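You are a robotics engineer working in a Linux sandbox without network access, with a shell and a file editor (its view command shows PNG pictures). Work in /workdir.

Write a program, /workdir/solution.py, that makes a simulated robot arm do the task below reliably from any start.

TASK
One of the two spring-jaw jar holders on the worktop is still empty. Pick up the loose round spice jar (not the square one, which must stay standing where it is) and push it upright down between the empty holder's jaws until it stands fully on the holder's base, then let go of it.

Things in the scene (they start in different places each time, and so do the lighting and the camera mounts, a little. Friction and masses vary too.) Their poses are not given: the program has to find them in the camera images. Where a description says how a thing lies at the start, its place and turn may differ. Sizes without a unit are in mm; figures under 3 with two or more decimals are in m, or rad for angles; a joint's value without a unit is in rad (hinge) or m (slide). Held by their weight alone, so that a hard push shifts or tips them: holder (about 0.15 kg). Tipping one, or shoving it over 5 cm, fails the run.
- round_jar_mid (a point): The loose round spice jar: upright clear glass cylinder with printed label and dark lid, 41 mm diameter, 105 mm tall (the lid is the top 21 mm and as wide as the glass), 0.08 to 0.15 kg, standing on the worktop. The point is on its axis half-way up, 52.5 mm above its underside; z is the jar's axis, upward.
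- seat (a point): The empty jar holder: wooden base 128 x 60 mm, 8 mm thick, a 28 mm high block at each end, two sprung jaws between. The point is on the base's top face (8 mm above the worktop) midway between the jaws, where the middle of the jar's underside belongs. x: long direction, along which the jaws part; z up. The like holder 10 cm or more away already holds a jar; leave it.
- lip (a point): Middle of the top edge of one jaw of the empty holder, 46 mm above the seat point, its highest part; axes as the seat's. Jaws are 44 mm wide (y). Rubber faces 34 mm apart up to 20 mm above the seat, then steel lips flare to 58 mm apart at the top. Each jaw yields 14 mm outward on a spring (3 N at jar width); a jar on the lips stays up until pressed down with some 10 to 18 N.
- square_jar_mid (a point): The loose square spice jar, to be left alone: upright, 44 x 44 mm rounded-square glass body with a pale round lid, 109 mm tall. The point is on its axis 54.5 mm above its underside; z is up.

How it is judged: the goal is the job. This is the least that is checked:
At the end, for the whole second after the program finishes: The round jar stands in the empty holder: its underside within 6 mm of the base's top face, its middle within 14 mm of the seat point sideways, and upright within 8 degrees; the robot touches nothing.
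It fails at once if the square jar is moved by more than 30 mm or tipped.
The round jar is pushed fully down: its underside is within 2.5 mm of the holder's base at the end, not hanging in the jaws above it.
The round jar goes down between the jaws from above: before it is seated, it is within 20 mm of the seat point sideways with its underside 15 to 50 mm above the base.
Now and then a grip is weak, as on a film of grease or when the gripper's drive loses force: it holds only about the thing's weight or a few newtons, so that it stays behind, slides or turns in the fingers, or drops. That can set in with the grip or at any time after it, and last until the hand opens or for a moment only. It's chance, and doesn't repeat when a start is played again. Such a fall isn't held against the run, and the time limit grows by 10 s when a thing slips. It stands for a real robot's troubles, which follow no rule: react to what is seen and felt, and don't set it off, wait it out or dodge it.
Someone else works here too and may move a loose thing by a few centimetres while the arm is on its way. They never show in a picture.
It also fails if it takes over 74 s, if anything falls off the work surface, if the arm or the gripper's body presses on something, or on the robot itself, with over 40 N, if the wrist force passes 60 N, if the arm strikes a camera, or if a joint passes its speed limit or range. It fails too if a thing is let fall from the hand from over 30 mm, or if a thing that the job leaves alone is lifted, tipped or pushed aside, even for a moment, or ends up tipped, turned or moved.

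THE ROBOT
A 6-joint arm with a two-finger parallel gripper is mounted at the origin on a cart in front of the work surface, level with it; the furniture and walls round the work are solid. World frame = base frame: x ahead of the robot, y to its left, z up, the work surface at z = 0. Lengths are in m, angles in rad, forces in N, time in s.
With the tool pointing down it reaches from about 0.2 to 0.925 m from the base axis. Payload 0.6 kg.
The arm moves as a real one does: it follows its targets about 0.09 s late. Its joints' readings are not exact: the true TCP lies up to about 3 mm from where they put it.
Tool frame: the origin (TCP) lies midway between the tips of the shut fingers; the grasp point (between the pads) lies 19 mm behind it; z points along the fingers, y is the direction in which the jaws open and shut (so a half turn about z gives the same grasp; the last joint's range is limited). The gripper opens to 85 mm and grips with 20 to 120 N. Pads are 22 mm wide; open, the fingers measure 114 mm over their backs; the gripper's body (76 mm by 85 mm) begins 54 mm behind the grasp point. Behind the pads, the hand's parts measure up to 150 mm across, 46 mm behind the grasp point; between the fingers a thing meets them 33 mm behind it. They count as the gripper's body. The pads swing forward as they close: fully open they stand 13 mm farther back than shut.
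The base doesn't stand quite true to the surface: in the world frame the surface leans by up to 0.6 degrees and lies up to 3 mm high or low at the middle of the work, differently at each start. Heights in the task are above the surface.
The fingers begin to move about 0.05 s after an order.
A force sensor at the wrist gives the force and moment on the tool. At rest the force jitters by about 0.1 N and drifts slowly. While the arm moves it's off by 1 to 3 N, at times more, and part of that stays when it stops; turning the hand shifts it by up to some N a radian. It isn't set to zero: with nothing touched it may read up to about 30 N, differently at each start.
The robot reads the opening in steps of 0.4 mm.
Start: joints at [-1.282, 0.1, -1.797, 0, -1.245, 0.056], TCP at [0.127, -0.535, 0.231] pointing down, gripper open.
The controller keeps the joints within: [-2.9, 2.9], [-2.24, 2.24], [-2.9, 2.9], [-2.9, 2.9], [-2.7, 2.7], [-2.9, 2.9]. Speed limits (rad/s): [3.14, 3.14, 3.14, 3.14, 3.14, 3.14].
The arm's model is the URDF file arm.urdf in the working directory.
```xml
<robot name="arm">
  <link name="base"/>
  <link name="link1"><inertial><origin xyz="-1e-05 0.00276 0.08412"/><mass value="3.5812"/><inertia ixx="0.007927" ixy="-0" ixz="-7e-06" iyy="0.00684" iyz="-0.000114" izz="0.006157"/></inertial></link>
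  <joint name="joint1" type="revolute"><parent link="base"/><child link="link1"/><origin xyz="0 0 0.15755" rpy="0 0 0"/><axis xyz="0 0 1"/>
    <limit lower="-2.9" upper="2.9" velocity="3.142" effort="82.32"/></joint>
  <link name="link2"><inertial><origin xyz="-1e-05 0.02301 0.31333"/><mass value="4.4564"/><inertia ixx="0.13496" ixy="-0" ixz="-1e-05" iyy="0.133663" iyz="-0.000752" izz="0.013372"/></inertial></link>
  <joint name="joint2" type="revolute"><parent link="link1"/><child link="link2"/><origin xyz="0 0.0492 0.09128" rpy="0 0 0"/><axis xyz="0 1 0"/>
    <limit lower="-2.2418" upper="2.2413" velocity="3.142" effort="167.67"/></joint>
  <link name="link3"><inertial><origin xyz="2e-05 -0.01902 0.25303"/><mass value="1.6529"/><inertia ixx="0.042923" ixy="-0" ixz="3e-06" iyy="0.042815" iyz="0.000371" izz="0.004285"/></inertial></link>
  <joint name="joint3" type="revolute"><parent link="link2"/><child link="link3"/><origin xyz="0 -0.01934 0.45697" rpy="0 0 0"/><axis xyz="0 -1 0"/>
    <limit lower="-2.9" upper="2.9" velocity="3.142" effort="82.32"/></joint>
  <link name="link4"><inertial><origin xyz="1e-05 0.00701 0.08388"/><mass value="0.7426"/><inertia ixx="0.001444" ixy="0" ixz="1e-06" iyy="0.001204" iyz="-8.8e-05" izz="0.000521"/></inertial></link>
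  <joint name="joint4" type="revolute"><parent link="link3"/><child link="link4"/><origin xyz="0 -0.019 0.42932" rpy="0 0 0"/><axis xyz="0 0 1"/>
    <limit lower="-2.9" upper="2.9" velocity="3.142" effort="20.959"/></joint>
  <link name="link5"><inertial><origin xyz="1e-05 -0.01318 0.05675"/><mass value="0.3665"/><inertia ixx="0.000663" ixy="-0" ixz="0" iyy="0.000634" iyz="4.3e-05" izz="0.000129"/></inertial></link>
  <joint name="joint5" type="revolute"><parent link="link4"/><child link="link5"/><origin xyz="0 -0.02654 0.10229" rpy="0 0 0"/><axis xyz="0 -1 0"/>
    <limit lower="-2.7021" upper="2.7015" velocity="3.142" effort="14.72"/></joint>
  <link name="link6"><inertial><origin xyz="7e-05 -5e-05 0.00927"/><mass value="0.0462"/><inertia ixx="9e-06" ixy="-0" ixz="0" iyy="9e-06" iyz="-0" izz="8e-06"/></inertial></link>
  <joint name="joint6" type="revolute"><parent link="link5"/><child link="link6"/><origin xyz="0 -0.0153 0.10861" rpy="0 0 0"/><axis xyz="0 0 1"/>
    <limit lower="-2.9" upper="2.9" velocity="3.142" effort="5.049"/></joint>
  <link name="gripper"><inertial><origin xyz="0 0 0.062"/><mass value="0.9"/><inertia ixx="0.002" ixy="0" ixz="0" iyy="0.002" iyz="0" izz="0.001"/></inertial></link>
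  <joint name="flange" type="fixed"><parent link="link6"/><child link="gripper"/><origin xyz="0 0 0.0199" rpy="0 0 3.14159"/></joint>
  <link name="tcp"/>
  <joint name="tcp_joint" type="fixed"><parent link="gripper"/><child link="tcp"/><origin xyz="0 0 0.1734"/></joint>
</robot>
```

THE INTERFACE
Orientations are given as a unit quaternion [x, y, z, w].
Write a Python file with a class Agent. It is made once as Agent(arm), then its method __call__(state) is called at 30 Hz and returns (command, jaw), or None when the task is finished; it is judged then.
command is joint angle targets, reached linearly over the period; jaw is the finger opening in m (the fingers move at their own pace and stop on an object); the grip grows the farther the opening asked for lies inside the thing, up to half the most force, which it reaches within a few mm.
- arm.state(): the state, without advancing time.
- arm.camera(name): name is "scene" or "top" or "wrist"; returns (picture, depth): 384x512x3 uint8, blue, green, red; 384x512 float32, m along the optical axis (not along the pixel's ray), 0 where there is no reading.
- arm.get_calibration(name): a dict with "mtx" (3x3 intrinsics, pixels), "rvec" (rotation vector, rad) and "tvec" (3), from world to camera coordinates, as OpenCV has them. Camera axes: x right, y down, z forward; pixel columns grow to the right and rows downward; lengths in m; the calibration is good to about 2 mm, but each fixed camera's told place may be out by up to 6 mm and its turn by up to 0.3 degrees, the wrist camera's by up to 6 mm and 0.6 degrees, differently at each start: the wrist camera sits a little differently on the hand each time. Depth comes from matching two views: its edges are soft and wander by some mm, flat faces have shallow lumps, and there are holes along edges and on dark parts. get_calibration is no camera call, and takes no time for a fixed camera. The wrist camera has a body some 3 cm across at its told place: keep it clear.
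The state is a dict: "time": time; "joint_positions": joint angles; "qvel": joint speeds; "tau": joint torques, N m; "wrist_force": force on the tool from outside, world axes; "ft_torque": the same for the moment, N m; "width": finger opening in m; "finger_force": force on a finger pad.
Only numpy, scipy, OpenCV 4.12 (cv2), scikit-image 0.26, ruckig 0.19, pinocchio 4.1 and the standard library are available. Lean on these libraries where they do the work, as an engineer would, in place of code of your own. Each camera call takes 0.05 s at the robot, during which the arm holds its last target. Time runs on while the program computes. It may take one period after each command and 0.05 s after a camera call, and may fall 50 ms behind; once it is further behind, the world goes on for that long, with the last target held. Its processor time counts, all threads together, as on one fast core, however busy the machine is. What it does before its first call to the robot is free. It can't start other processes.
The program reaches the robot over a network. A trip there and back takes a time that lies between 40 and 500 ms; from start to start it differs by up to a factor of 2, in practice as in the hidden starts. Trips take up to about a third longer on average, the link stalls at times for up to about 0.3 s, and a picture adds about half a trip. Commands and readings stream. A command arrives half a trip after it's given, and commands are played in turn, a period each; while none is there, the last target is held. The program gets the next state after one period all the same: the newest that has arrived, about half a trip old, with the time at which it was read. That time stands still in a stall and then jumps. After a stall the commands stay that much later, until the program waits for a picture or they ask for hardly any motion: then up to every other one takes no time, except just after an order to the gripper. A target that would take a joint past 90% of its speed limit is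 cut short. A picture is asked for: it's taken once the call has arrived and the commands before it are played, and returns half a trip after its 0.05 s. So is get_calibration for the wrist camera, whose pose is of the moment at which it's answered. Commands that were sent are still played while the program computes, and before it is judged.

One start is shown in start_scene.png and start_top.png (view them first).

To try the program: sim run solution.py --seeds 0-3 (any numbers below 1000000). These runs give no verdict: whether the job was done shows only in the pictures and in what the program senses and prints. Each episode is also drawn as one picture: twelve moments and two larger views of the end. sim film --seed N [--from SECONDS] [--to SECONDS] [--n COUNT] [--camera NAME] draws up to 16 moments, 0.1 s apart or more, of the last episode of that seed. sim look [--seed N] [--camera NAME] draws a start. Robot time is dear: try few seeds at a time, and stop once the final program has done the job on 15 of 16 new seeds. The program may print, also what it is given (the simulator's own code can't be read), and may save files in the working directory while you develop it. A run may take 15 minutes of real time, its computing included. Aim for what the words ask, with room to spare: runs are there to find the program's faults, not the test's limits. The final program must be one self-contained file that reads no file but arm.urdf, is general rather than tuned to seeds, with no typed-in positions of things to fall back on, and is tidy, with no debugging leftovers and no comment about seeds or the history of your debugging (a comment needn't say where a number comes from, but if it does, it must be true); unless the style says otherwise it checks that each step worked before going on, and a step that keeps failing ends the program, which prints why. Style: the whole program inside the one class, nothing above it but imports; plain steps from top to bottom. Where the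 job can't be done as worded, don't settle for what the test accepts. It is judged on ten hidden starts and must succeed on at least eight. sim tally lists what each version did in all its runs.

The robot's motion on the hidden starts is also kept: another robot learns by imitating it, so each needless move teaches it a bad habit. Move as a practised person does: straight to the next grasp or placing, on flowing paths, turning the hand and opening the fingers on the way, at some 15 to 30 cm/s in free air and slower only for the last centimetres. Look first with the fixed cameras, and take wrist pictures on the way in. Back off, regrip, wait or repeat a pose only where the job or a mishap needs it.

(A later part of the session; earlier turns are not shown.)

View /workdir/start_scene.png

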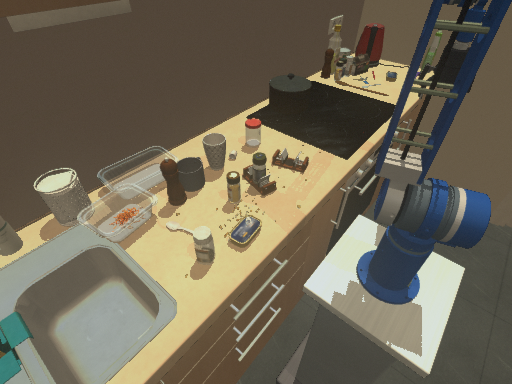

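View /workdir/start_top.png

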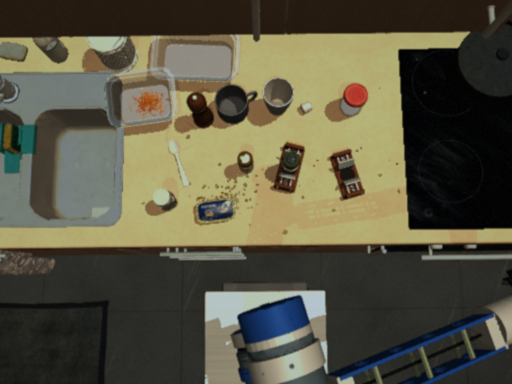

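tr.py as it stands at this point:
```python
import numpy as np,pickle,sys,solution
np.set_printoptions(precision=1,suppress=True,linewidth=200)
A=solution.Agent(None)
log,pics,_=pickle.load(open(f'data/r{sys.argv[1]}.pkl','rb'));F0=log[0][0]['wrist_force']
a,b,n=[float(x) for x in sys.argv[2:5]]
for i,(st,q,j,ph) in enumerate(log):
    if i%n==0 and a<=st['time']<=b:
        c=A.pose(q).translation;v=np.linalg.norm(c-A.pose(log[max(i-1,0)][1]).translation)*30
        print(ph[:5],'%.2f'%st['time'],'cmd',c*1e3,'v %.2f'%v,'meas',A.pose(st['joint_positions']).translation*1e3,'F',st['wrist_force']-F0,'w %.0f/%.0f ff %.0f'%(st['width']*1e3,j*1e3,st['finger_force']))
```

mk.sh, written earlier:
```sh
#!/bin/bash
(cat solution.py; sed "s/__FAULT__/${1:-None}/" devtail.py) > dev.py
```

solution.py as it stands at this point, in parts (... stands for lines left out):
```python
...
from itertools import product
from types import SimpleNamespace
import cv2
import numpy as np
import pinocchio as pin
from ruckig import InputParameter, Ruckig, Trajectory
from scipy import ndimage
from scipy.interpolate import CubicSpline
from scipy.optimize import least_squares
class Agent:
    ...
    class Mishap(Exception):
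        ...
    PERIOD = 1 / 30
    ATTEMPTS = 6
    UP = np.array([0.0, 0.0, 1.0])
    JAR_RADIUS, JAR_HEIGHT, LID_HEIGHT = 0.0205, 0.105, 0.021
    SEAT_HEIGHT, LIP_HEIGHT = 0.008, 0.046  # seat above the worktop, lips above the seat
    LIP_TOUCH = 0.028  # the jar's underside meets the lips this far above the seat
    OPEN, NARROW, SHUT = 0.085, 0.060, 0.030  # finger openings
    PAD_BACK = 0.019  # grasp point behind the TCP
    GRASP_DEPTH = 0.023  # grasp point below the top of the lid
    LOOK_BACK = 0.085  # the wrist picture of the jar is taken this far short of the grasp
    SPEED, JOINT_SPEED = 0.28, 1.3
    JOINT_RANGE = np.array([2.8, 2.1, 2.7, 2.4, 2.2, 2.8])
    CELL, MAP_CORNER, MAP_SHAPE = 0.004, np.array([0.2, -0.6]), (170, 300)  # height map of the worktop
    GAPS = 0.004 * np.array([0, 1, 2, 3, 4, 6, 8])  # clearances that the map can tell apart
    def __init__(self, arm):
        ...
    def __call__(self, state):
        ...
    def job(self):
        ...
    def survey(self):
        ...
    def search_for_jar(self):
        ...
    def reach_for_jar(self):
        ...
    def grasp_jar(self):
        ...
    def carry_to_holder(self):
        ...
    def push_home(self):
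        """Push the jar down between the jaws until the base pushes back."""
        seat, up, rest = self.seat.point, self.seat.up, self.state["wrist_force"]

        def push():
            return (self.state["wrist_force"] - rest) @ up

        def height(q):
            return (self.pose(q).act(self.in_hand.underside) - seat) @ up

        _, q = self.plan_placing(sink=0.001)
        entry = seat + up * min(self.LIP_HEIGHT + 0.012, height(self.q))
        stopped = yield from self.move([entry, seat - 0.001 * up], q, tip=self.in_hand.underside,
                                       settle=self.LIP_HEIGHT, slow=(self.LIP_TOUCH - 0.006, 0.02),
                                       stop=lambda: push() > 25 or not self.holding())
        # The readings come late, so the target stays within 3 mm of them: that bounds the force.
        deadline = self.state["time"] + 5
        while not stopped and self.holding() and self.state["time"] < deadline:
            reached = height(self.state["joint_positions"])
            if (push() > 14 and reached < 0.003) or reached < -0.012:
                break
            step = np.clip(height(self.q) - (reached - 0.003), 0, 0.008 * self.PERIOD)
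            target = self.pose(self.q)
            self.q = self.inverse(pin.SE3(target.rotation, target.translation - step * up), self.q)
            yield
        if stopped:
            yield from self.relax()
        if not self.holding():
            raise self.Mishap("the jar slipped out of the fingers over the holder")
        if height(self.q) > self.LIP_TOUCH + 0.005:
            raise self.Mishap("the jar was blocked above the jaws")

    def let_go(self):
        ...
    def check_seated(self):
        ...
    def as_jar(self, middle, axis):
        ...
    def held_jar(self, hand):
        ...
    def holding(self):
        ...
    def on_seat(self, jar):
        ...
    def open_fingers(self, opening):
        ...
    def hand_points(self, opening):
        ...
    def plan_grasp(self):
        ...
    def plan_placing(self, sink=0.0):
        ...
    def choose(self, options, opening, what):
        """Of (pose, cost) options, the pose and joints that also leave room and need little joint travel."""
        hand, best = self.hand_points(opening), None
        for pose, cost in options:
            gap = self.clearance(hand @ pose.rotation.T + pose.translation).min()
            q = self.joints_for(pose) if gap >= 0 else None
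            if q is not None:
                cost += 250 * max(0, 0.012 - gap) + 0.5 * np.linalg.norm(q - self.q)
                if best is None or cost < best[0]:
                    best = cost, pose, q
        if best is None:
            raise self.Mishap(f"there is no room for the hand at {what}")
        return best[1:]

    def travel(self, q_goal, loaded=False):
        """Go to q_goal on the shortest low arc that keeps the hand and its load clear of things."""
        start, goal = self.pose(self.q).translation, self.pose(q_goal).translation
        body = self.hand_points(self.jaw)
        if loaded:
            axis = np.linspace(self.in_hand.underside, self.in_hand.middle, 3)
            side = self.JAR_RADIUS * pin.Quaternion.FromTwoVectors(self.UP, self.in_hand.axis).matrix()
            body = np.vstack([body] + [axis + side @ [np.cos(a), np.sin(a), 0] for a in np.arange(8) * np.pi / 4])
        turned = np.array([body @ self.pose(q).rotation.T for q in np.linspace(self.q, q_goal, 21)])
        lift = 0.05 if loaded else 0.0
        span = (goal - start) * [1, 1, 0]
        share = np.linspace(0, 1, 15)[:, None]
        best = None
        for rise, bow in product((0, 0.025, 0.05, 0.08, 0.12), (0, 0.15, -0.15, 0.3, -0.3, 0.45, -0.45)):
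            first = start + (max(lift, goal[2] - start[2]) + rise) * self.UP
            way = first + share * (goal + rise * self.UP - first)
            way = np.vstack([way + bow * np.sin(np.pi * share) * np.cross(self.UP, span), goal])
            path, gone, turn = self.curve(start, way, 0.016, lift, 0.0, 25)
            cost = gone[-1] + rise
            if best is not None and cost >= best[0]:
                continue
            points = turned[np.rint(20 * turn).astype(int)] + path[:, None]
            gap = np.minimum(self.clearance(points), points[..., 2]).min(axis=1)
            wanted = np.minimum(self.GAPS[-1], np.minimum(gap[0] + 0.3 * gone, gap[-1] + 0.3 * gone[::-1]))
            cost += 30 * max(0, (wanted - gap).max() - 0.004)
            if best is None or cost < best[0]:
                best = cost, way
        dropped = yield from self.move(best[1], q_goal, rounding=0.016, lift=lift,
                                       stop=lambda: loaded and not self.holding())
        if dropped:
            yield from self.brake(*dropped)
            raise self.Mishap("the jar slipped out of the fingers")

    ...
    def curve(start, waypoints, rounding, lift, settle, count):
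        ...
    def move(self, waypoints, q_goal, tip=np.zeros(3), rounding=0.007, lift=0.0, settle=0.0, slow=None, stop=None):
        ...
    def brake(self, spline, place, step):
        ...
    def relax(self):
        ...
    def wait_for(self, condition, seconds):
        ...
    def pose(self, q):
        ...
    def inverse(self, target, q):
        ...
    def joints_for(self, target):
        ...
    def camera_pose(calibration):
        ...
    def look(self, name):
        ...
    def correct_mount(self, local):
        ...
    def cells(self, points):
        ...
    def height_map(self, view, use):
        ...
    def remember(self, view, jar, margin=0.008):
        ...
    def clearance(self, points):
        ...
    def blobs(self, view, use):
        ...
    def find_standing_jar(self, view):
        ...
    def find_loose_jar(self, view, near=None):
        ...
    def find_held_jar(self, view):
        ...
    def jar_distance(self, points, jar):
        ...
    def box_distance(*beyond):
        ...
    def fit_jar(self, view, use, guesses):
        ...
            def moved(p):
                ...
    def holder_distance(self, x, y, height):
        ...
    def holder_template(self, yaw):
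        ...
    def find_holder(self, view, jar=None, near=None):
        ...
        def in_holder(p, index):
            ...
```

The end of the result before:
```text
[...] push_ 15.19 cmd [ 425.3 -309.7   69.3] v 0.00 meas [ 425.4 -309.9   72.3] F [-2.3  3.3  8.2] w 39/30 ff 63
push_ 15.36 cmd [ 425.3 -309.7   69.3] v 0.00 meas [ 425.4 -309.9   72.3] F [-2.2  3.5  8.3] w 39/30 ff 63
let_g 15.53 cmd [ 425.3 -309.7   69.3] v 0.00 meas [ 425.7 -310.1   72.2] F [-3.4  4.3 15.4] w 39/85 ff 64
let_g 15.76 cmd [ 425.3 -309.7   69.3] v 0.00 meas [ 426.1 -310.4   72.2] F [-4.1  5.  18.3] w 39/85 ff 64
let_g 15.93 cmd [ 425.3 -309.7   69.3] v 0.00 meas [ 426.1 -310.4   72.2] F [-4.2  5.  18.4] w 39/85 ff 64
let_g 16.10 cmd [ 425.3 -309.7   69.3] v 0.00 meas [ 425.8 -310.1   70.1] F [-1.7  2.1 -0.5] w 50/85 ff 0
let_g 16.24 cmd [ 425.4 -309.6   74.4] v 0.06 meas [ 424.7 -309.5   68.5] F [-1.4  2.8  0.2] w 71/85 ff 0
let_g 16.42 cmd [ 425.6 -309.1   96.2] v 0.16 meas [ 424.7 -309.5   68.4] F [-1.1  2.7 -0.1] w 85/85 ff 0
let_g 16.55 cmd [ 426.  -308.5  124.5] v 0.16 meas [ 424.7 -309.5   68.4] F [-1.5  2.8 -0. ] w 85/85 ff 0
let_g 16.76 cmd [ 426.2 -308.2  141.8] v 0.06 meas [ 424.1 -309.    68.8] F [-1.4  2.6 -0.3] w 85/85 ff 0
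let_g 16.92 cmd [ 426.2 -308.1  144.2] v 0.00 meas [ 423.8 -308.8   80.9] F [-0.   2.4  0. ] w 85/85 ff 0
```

```bash
cd /workdir; cat > ed.py <<'E'
s=open('solution.py').read()
def rep(a,b):
    global s
    assert s.count(a)==1,a
    s=s.replace(a,b)
def save(): open('solution.py','w').write(s)
E
python3 - <<'E'
from ed import *
rep('''also leave room and need little joint travel."""
        hand, best = self.hand_points(opening), None
''','''also leave room and need little turning."""
        hand, now, best = self.hand_points(opening), self.pose(self.q).rotation, None
''')
rep('''                cost += 250 * max(0, 0.012 - gap) + 0.5 * np.linalg.norm(q - self.q)
''','''                turning = np.linalg.norm(pin.log3(now.T @ pose.rotation)) + 0.5 * np.linalg.norm(q - self.q)
                cost += 250 * max(0, 0.012 - gap) + 0.4 * turning
''')
rep('''clear of things."""''','''clear of things.
        The arc may bend away from the robot, but never out towards the worktop's edge."""''')
rep('''        span = (goal - start) * [1, 1, 0]
''','''        outward = np.cross(self.UP, goal - start)
        outward *= np.sign(outward @ goal) / (np.linalg.norm(outward) + 0.02)
''')
rep('''(0, 0.025, 0.05, 0.08, 0.12), (0, 0.15, -0.15, 0.3, -0.3, 0.45, -0.45)''','''(0, 0.02, 0.04, 0.06, 0.08, 0.11), (0, 0.03, 0.06, 0.09)''')
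rep('''np.vstack([way + bow * np.sin(np.pi * share) * np.cross(self.UP, span), goal])''','''np.vstack([way + bow * (1 - np.abs(2 * share - 1)**3) * outward, goal])''')
rep('''cost = gone[-1] + rise
''','''cost = gone[-1] + 0.3 * bow
''')
rep("sink=0.001)","sink=0.0025)")
rep("seat - 0.001 * up]","seat - 0.0025 * up]")
save()
E
./mk.sh; sim run dev.py --seeds 4-11
```

```text
seed 4: ran (16.62 s, 0.12 s of it while the program computed)
  peaks (forces smoothed over 0.04 s; joint_speed as a share of its limit): {'wrist_N': 22.15, 'joint_speed': 0.22}
  printed:
    tag 613430
    reach_ 0.7-5.2 jar [509.1 115.8  56.1] ax [  0.3  -0.2 100. ] moved [ 7.1 -0.3  3.6] mount [-1.1  1.  -4.1]
    grasp_ 5.2-7.2 
    carry_ 7.2-10.2 seat [ 427.3 -243.8   12.2] moved [ 5.8 -1.   4.1] hand [ 0.3 -0.4 63.4] [  -0.5    0.5 -100. ]
    push_h 10.2-13.2 h [ 0.4 -0.1 -1.4] F [-2.1  2.3 15.5] ff 65
    let_go 13.2-14.6 
    The jar is 0.2 mm above the base, 0.5 mm off centre, leaning 0.1 degrees.
    Done: the jar stands in the holder.
seed 5: ran (16.69 s, 0.16 s of it while the program computed)
  peaks (forces smoothed over 0.04 s; joint_speed as a share of its limit): {'wrist_N': 22.04, 'joint_speed': 0.27}
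  printed:
    tag 662896
    reach_ 0.6-5.5 jar [351.  299.7  55.4] ax [  0.1  -1.1 100. ] moved [0.9 3.9 2.9] mount [-4.4 -0.3 -2.2]
    grasp_ 5.5-7.6 
    carry_ 7.6-10.8 seat [427.6 -35.8   7.7] moved [-0.2  0.7  3.1] hand [ 0.3  0.3 70. ] [  -0.6   -0.6 -100. ]
    push_h 10.8-13.4 h [0.3 0.1 0. ] F [-2.7  1.2 16.8] ff 67
    let_go 13.4-14.8 
    The jar is 0.1 mm above the base, 0.7 mm off centre, leaning 0.3 degrees.
    Done: the jar stands in the holder.
seed 6: ran (17.28 s, 0.16 s of it while the program computed)
  peaks (forces smoothed over 0.04 s; joint_speed as a share of its limit): {'wrist_N': 19.89, 'joint_speed': 0.25}
  printed:
    tag 685569
    reach_ 0.9-5.5 jar [494.3  81.5  55.8] ax [  0.3  -0.4 100. ] moved [2.3 2.8 3.3] mount [-0.1 -0.8  5. ]
    grasp_ 5.5-7.6 
    carry_ 7.6-10.5 seat [ 423.5 -243.5   10.8] moved [ 0.6  3.1 -6.5] hand [ 0.6 -0.4 63.7] [  -0.4   -0.1 -100. ]
    push_h 10.5-13.3 h [ 0.2 -0.   0.1] F [-1.5  1.8 15.6] ff 64
    let_go 13.3-14.9 
    The jar is 0.2 mm above the base, 0.3 mm off centre, leaning 0.3 degrees.
    Done: the jar stands in the holder.
seed 7: ran (16.46 s, 0.21 s of it while the program computed)
  peaks (forces smoothed over 0.04 s; joint_speed as a share of its limit): {'wrist_N': 21.69, 'joint_speed': 0.26}
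  printed:
    tag 104777
    reach_ 0.6-5.3 jar [368.3 233.6  56.6] ax [ -0.4  -1.6 100. ] moved [-1.1  2.1  4.1] mount [0.1 2.9 1.7]
    grasp_ 5.3-7.3 
    carry_ 7.3-10.4 seat [444.4 -37.9   9.8] moved [-3.4  3.7  2.1] hand [ 1.  -0.2 63.4] [  -1.     0.2 -100. ]
    push_h 10.4-13.1 h [0.3 0.1 0.5] F [-2.1  1.1 16.5] ff 63
    let_go 13.1-14.5 
    The jar is 0.2 mm above the base, 1.1 mm off centre, leaning 0.3 degrees.
    Done: the jar stands in the holder.
seed 8: ran (17.09 s, 0.07 s of it while the program computed)
  peaks (forces smoothed over 0.04 s; joint_speed as a share of its limit): {'wrist_N': 18.37, 'joint_speed': 0.25}; upsets: ['round_jar was moved 16 mm at 4.9 s']
  printed:
    tag 612274
    reach_ 0.9-5.7 jar [429.8 179.7  52.9] ax [  0.8  -0.2 100. ] moved [13.3 17.6  0.4] mount [1.4 3.3 1.7]
    grasp_ 5.7-7.9 
    carry_ 7.9-10.6 seat [ 501.9 -130.     8.4] moved [ 1.2  4.9 -6.6] hand [ 0.6 -0.1 63.2] [  -0.8   -0.1 -100. ]
    push_h 10.6-13.4 h [0.3 0.1 0.3] F [-2.   1.7 14.3] ff 63
    let_go 13.4-14.9 
    The jar is 0.3 mm above the base, 0.2 mm off centre, leaning 0.2 degrees.
    Done: the jar stands in the holder.
seed 9: ran (17.39 s, 0.07 s of it while the program computed)
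  peaks (forces smoothed over 0.04 s; joint_speed as a share of its limit): {'wrist_N': 22.5, 'joint_speed': 0.28}; upsets: ['round_jar was moved 22 mm at 4.8 s']
  printed:
    tag 387144
    reach_ 0.8-5.7 jar [332.8 239.8  52.6] ax [  1.    0.7 100. ] moved [-27.5 -10.9   0.1] mount [ 0.3 -1.2  1.6]
    grasp_ 5.7-7.8 
    carry_ 7.8-11.2 seat [ 387.2 -244.7    9. ] moved [-6.8 -2.7 -0.5] hand [ 0.6 -0.4 63.5] [  -1.2    0.5 -100. ]
    push_h 11.2-13.9 h [0.4 0.1 0.5] F [-0.9  2.3 16.7] ff 62
    let_go 13.9-15.3 
    The jar is 0.7 mm above the base, 1.1 mm off centre, leaning 0.4 degrees.
    Done: the jar stands in the holder.
seed 10: ran (18.33 s, 0.1 s of it while the program computed)
  peaks (forces smoothed over 0.04 s; joint_speed as a share of its limit): {'wrist_N': 24.74, 'joint_speed': 0.22}
  printed:
    tag 408816
    reach_ 0.8-4.8 jar [414.5  70.9  55. ] ax [  0.1  -0.4 100. ] moved [1.5 0.8 2.5] mount [ 3.5  4.7 -2.2]
    grasp_ 4.8-7.1 
    carry_ 7.1-10.1 seat [ 447.  -180.8    9.3] moved [ 2.1 -2.2  1.4] hand [-0.  -0.1 63.4] [  -0.5   -0.2 -100. ]
    push_h 10.1-14.7 h [ 0.1 -0.  -9.9] F [-1.   0.8 14.1] ff 60
    let_go 14.7-16.2 
    The jar is 0.3 mm above the base, 0.7 mm off centre, leaning 0.5 degrees.
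    Done: the jar stands in the holder.
seed 11: ran (16.37 s, 0.07 s of it while the program computed)
  peaks (forces smoothed over 0.04 s; joint_speed as a share of its limit): {'wrist_N': 21.88, 'joint_speed': 0.21}
  printed:
    tag 896256
    reach_ 0.7-4.9 jar [462.4  82.4  50.9] ax [  0.4   0.3 100. ] moved [ 6.4  3.1 -1.6] mount [ 4.5 -0.3 -1.3]
    grasp_ 4.9-6.9 
    carry_ 6.9-10.4 seat [ 367.1 -287.6    7.2] moved [6.8 3.7 2.5] hand [ 0.4  0.1 63.6] [  -0.1    0.1 -100. ]
    push_h 10.4-12.9 h [ 0.1 -0.1 -0.1] F [-3.2  1.7 15.5] ff 62
    let_go 12.9-14.3 
    The jar is -0.2 mm above the base, 0.2 mm off centre, leaning 0.1 degrees.
    Done: the jar stands in the holder.
seed 4 drawn, picture: /workdir/pics/film_15_4.png
seed 5 drawn, picture: /workdir/pics/film_15_5.png
seed 6 drawn, picture: /workdir/pics/film_15_6.png
seed 7 drawn, picture: /workdir/pics/film_15_7.png
seed 8 drawn, picture: /workdir/pics/film_15_8.png
seed 9 drawn, picture: /workdir/pics/film_15_9.png
seed 10 drawn, picture: /workdir/pics/film_15_10.png
seed 11 drawn, picture: /workdir/pics/film_15_11.png
8 run
```

```bash
cd /workdir; python3 tr.py 408816 11.5 16 4; echo; python3 tr.py 662896 7.2 11 5; ./mk.sh "('carry_to_holder',42,8,0.05)"; sim run dev.py --seeds 12-14
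```

```text
push_ 11.56 cmd [ 446.8 -181.4   84. ] v 0.02 meas [ 447.1 -181.9   96.5] F [-0.6  0.1  1.4] w 40/30 ff 41
push_ 11.69 cmd [ 446.8 -181.4   81.4] v 0.02 meas [ 447.2 -181.8   93.3] F [-0.9 -0.   2. ] w 40/30 ff 41
push_ 11.84 cmd [ 446.8 -181.4   78.7] v 0.02 meas [ 447.  -181.6   89.9] F [-0.7  0.2  1.4] w 40/30 ff 41
push_ 11.97 cmd [ 446.8 -181.4   76. ] v 0.02 meas [ 446.9 -181.5   87.3] F [ 0.2 -0.1  1.6] w 40/30 ff 41
push_ 12.11 cmd [ 446.8 -181.4   73.4] v 0.02 meas [ 446.9 -181.4   84.4] F [-0.2  0.1  1.7] w 40/30 ff 41
push_ 12.23 cmd [ 446.8 -181.4   71.4] v 0.01 meas [ 446.9 -181.4   82. ] F [-0.1 -0.7  1.8] w 40/30 ff 41
push_ 12.36 cmd [ 446.8 -181.4   70.4] v 0.00 meas [ 446.8 -181.4   79.5] F [ 0.3 -0.2  1.5] w 40/30 ff 41
push_ 12.52 cmd [ 446.8 -181.4   70.1] v 0.00 meas [ 446.8 -181.4   76.3] F [-0.4 -0.4  2.1] w 40/30 ff 41
push_ 12.65 cmd [ 446.8 -181.4   70.1] v 0.00 meas [ 446.8 -181.4   73.7] F [ 0.1 -0.1  1.3] w 40/30 ff 41
push_ 12.77 cmd [ 446.8 -181.4   69.3] v 0.01 meas [ 446.9 -181.4   72.1] F [-0.4  0.3  4.3] w 40/30 ff 42
push_ 12.86 cmd [ 446.8 -181.4   68.2] v 0.01 meas [ 446.9 -181.4   71.1] F [-0.7 -0.1  4.5] w 40/30 ff 43
push_ 12.96 cmd [ 446.8 -181.4   67.5] v 0.00 meas [ 446.9 -181.4   70.5] F [-0.4  0.1  4.5] w 40/30 ff 41
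push_ 13.17 cmd [ 446.8 -181.4   67.3] v 0.00 meas [ 446.9 -181.4   70.3] F [-0.6 -0.   4.2] w 40/30 ff 41
push_ 13.32 cmd [ 446.8 -181.4   66.7] v 0.00 meas [ 446.9 -181.4   69.7] F [-0.2 -0.4  4.5] w 40/30 ff 41
push_ 13.44 cmd [ 446.8 -181.4   66. ] v 0.01 meas [ 446.9 -181.4   69. ] F [-0.5 -0.   4.4] w 40/30 ff 41
push_ 13.58 cmd [ 446.8 -181.4   65.2] v 0.01 meas [ 446.9 -181.4   67.9] F [-0.2 -0.3  4.2] w 40/30 ff 41
push_ 13.72 cmd [ 446.8 -181.4   64.3] v 0.00 meas [ 446.9 -181.4   67.3] F [-0.2 -0.   4.3] w 40/30 ff 41
push_ 13.79 cmd [ 446.8 -181.4   64.1] v 0.00 meas [ 446.9 -181.4   67.1] F [-0.2  0.   4. ] w 40/30 ff 41
push_ 13.97 cmd [ 446.8 -181.3   63.2] v 0.01 meas [ 446.9 -181.4   66.2] F [0.1 0.1 3.9] w 40/30 ff 41
push_ 14.10 cmd [ 446.8 -181.3   62.5] v 0.01 meas [ 446.9 -181.4   65.5] F [ 0.3 -0.1  3.7] w 40/30 ff 41
push_ 14.23 cmd [ 446.8 -181.3   61.4] v 0.01 meas [ 446.9 -181.4   64.4] F [ 0.6 -0.1  3.5] w 40/30 ff 41
push_ 14.38 cmd [ 446.8 -181.3   60.9] v 0.00 meas [ 446.8 -181.4   63.9] F [-0.1  0.4  3.9] w 40/30 ff 41
push_ 14.48 cmd [ 446.8 -181.3   60.3] v 0.01 meas [ 446.8 -181.4   63.3] F [0.2 0.1 3.3] w 40/30 ff 41
push_ 14.65 cmd [ 446.8 -181.3   59.8] v 0.00 meas [ 446.9 -181.4   62.8] F [-0.8  0.7 10.1] w 40/30 ff 60
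let_g 14.78 cmd [ 446.8 -181.3   59.8] v 0.00 meas [ 446.9 -181.4   62.7] F [-2.2  1.  15. ] w 40/85 ff 61
let_g 14.89 cmd [ 446.8 -181.3   59.8] v 0.00 meas [ 447.  -181.4   62.7] F [-3.3  1.4 19.1] w 40/85 ff 61
let_g 15.02 cmd [ 446.8 -181.3   59.8] v 0.00 meas [ 447.2 -181.5   62.7] F [-4.2  2.3 22.5] w 40/85 ff 61
let_g 15.18 cmd [ 446.8 -181.3   59.8] v 0.00 meas [ 447.5 -181.5   62.4] F [-0.3  1.2  2.3] w 41/85 ff 0
let_g 15.28 cmd [ 446.8 -181.3   60. ] v 0.00 meas [ 446.5 -181.    59.5] F [-0.3  0.4 -0.7] w 55/85 ff 0
let_g 15.45 cmd [ 446.8 -181.4   64.8] v 0.06 meas [ 445.7 -180.8   58.5] F [-0.1 -0.   0.1] w 79/85 ff 0
let_g 15.58 cmd [ 446.8 -181.5   81. ] v 0.15 meas [ 445.6 -180.7   58.5] F [-0.  -0.1 -0.2] w 85/85 ff 0
let_g 15.71 cmd [ 446.7 -181.7  103.7] v 0.17 meas [ 445.6 -180.7   58.5] F [-0.3  0.1  0.1] w 85/85 ff 0
let_g 15.80 cmd [ 446.7 -181.9  123.9] v 0.13 meas [ 445.5 -180.7   58.5] F [ 0.3  0.  -0.2] w 85/85 ff 0
let_g 15.98 cmd [ 446.7 -182.   133.5] v 0.04 meas [ 444.6 -180.4   64.5] F [-0.4 -0.3  0.2] w 85/85 ff 0

grasp 7.22 cmd [351.  299.6  65.9] v 0.00 meas [351.1 299.7  66.1] F [ 0.4 -0.2 -0.2] w 84/30 ff 0
grasp 7.40 cmd [351.  299.6  65.9] v 0.00 meas [351.1 299.7  66.1] F [ 0.4 -0.2  0.2] w 61/30 ff 0
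carry 7.57 cmd [351.  299.6  65.9] v 0.00 meas [351.3 299.9  66.3] F [-1.2  0.4 11.5] w 39/30 ff 63
carry 7.72 cmd [351.  299.6  71. ] v 0.06 meas [351.4 300.   66.3] F [0.2 0.1 1.7] w 39/30 ff 62
carry 7.88 cmd [351.  299.6  94.1] v 0.19 meas [351.4 300.   66.3] F [0.7 0.5 2.8] w 39/30 ff 62
carry 8.07 cmd [351.  299.6 133.3] v 0.25 meas [350.9 299.5  66.4] F [ 0.9 -0.2 -1.4] w 39/30 ff 61
carry 8.24 cmd [351.  299.6 175.6] v 0.25 meas [349.  297.8  78.2] F [ 0.8  0.5 -2.7] w 39/30 ff 61
carry 8.37 cmd [353.  291.5 216.1] v 0.26 meas [349.9 298.8  99.1] F [ 1.5 -0.1 -1.8] w 39/30 ff 61
carry 8.57 cmd [363.5 250.5 220.7] v 0.26 meas [350.  299.2 147.4] F [ 2.3  2.1 -1.7] w 39/30 ff 61
carry 8.73 cmd [373.9 209.5 220.7] v 0.25 meas [350.3 299.  190.1] F [ 3.   0.1 -1.3] w 39/30 ff 61
carry 8.90 cmd [384.2 168.9 220.7] v 0.25 meas [357.  279.  220.6] F [1.3 1.2 1.6] w 39/30 ff 61
carry 9.05 cmd [394.5 128.6 220.7] v 0.25 meas [365.9 241.1 221.4] F [-0.2 -0.5 -0. ] w 39/30 ff 61
carry 9.23 cmd [404.7  88.4 220.7] v 0.25 meas [377.3 195.6 220.9] F [-0.5  0.  -0.7] w 39/30 ff 61
carry 9.36 cmd [414.9  48.3 220.7] v 0.25 meas [385.1 165.1 220.9] F [1.2 1.2 0.3] w 40/30 ff 32
carry 9.57 cmd [425.2   8.  219.8] v 0.25 meas [398.  114.8 221. ] F [ 0.4 -0.3 -0.5] w 39/30 ff 65
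carry 9.72 cmd [430.2 -11.9 188.8] v 0.25 meas [406.7  78.6 220.9] F [ 2.3  0.4 -0.6] w 39/30 ff 65
carry 9.90 cmd [430.3 -12.  155.5] v 0.16 meas [417.6  34.4 220.9] F [ 0.1  1.6 -0.2] w 39/30 ff 65
carry 10.07 cmd [430.3 -12.  141.8] v 0.04 meas [429.2  -4.8 213.2] F [ 0.3 -2.4  1.8] w 39/30 ff 65
carry 10.22 cmd [430.3 -12.  140.7] v 0.00 meas [430.9 -12.7 180.9] F [ 1.2 -0.3 -1.2] w 39/30 ff 65
push_ 10.93 cmd [430.2 -13.1 140.4] v 0.02 meas [430.6 -12.  141.2] F [-0.1 -0.2 -0.6] w 39/30 ff 65
seed 12: stopped at 15.13 s: the arm or the gripper's body pressed on something with over 40 N (gripper body/arm wrist3 on round_jar_c1) (15.13 s, 0.14 s of it while the program computed)
  peaks (forces smoothed over 0.04 s; joint_speed as a share of its limit): {'wrist_N': 40.56, 'joint_speed': 0.36}
  printed:
    tag 529994
    reach_ 0.9-5.7 jar [419.3 197.2  53.8] ax [ -1.2   0.5 100. ] moved [ 2.1 -0.9  1.3] mount [-2.   1.5  4.1]
    grasp_ 5.7-7.8 
    10.3 s: the jar slipped out of the fingers
    search 10.3-11.7 jar [438.4   8.8 116.1] ax [ -1.1   0.7 100. ] moved None mount [-2.   1.5  4.1]
    reach_ 11.7-13.4 jar [438.2  12.1 120.1] ax [ -1.1   0.6 100. ] moved [-0.2  3.4  4. ] mount [-2.   1.5  4.1]
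seed 13: ran (12.84 s, 0.15 s of it while the program computed)
  peaks (forces smoothed over 0.04 s; joint_speed as a share of its limit): {'wrist_N': 6.45, 'joint_speed': 0.27}; upsets: ['round_jar was moved 32 mm at 4.3 s']
  printed:
    tag 180332
    reach_ 0.6-5.5 jar [382.7 249.7  54.6] ax [  1.1  -0.1 100. ] moved [-22.9 -25.7   2.1] mount [ 0.2 -1.8  3.1]
    grasp_ 5.5-7.6 
    10.1 s: the jar slipped out of the fingers
    search 10.1-11.3 jar [561.2 110.3  23.5] ax [ 54.9 -83.6  -1.9] moved None mount [ 0.2 -1.8  3.1]
    11.3 s: there is no room for the hand at the jar
    11.3 s: there is no room for the hand at the jar
    11.3 s: there is no room for the hand at the jar
    11.3 s: there is no room for the hand at the jar
    11.3 s: there is no room for the hand at the jar
    Giving up after 6 attempts: there is no room for the hand at the jar
seed 14: stopped at 38.08 s: the arm or the gripper's body pressed on something with over 40 N (gripper body on splashback_c0) (38.08 s, 0.13 s of it while the program computed)
  peaks (forces smoothed over 0.04 s; joint_speed as a share of its limit): {'wrist_N': 41.36, 'joint_speed': 0.25}
  printed:
    tag 601701
    reach_ 0.8-5.7 jar [383.  304.1  52.2] ax [ -1.    0.2 100. ] moved [ 5.3 -3.7 -0.3] mount [ 2.5 -0.3  1.5]
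    grasp_ 5.7-7.8 
    10.3 s: the jar slipped out of the fingers
    15.9 s: the jar is nowhere to be seen
    21.3 s: the jar is nowhere to be seen
    26.8 s: the jar is nowhere to be seen
    31.6 s: the wrist camera does not see the worktop
    search 31.6-32.8 jar [867.6 220.8  48.9] ax [-20.7 -97.8   0.3] moved None mount [ 2.5 -0.3  1.5]
seed 12 drawn, picture: /workdir/pics/film_18_12.png
seed 13 drawn, picture: /workdir/pics/film_18_13.png
seed 14 drawn, picture: /workdir/pics/film_18_14.png
3 run
```

View /workdir/pics/film_18_12.png

View /workdir/pics/film_18_13.png

View /workdir/pics/film_18_14.png

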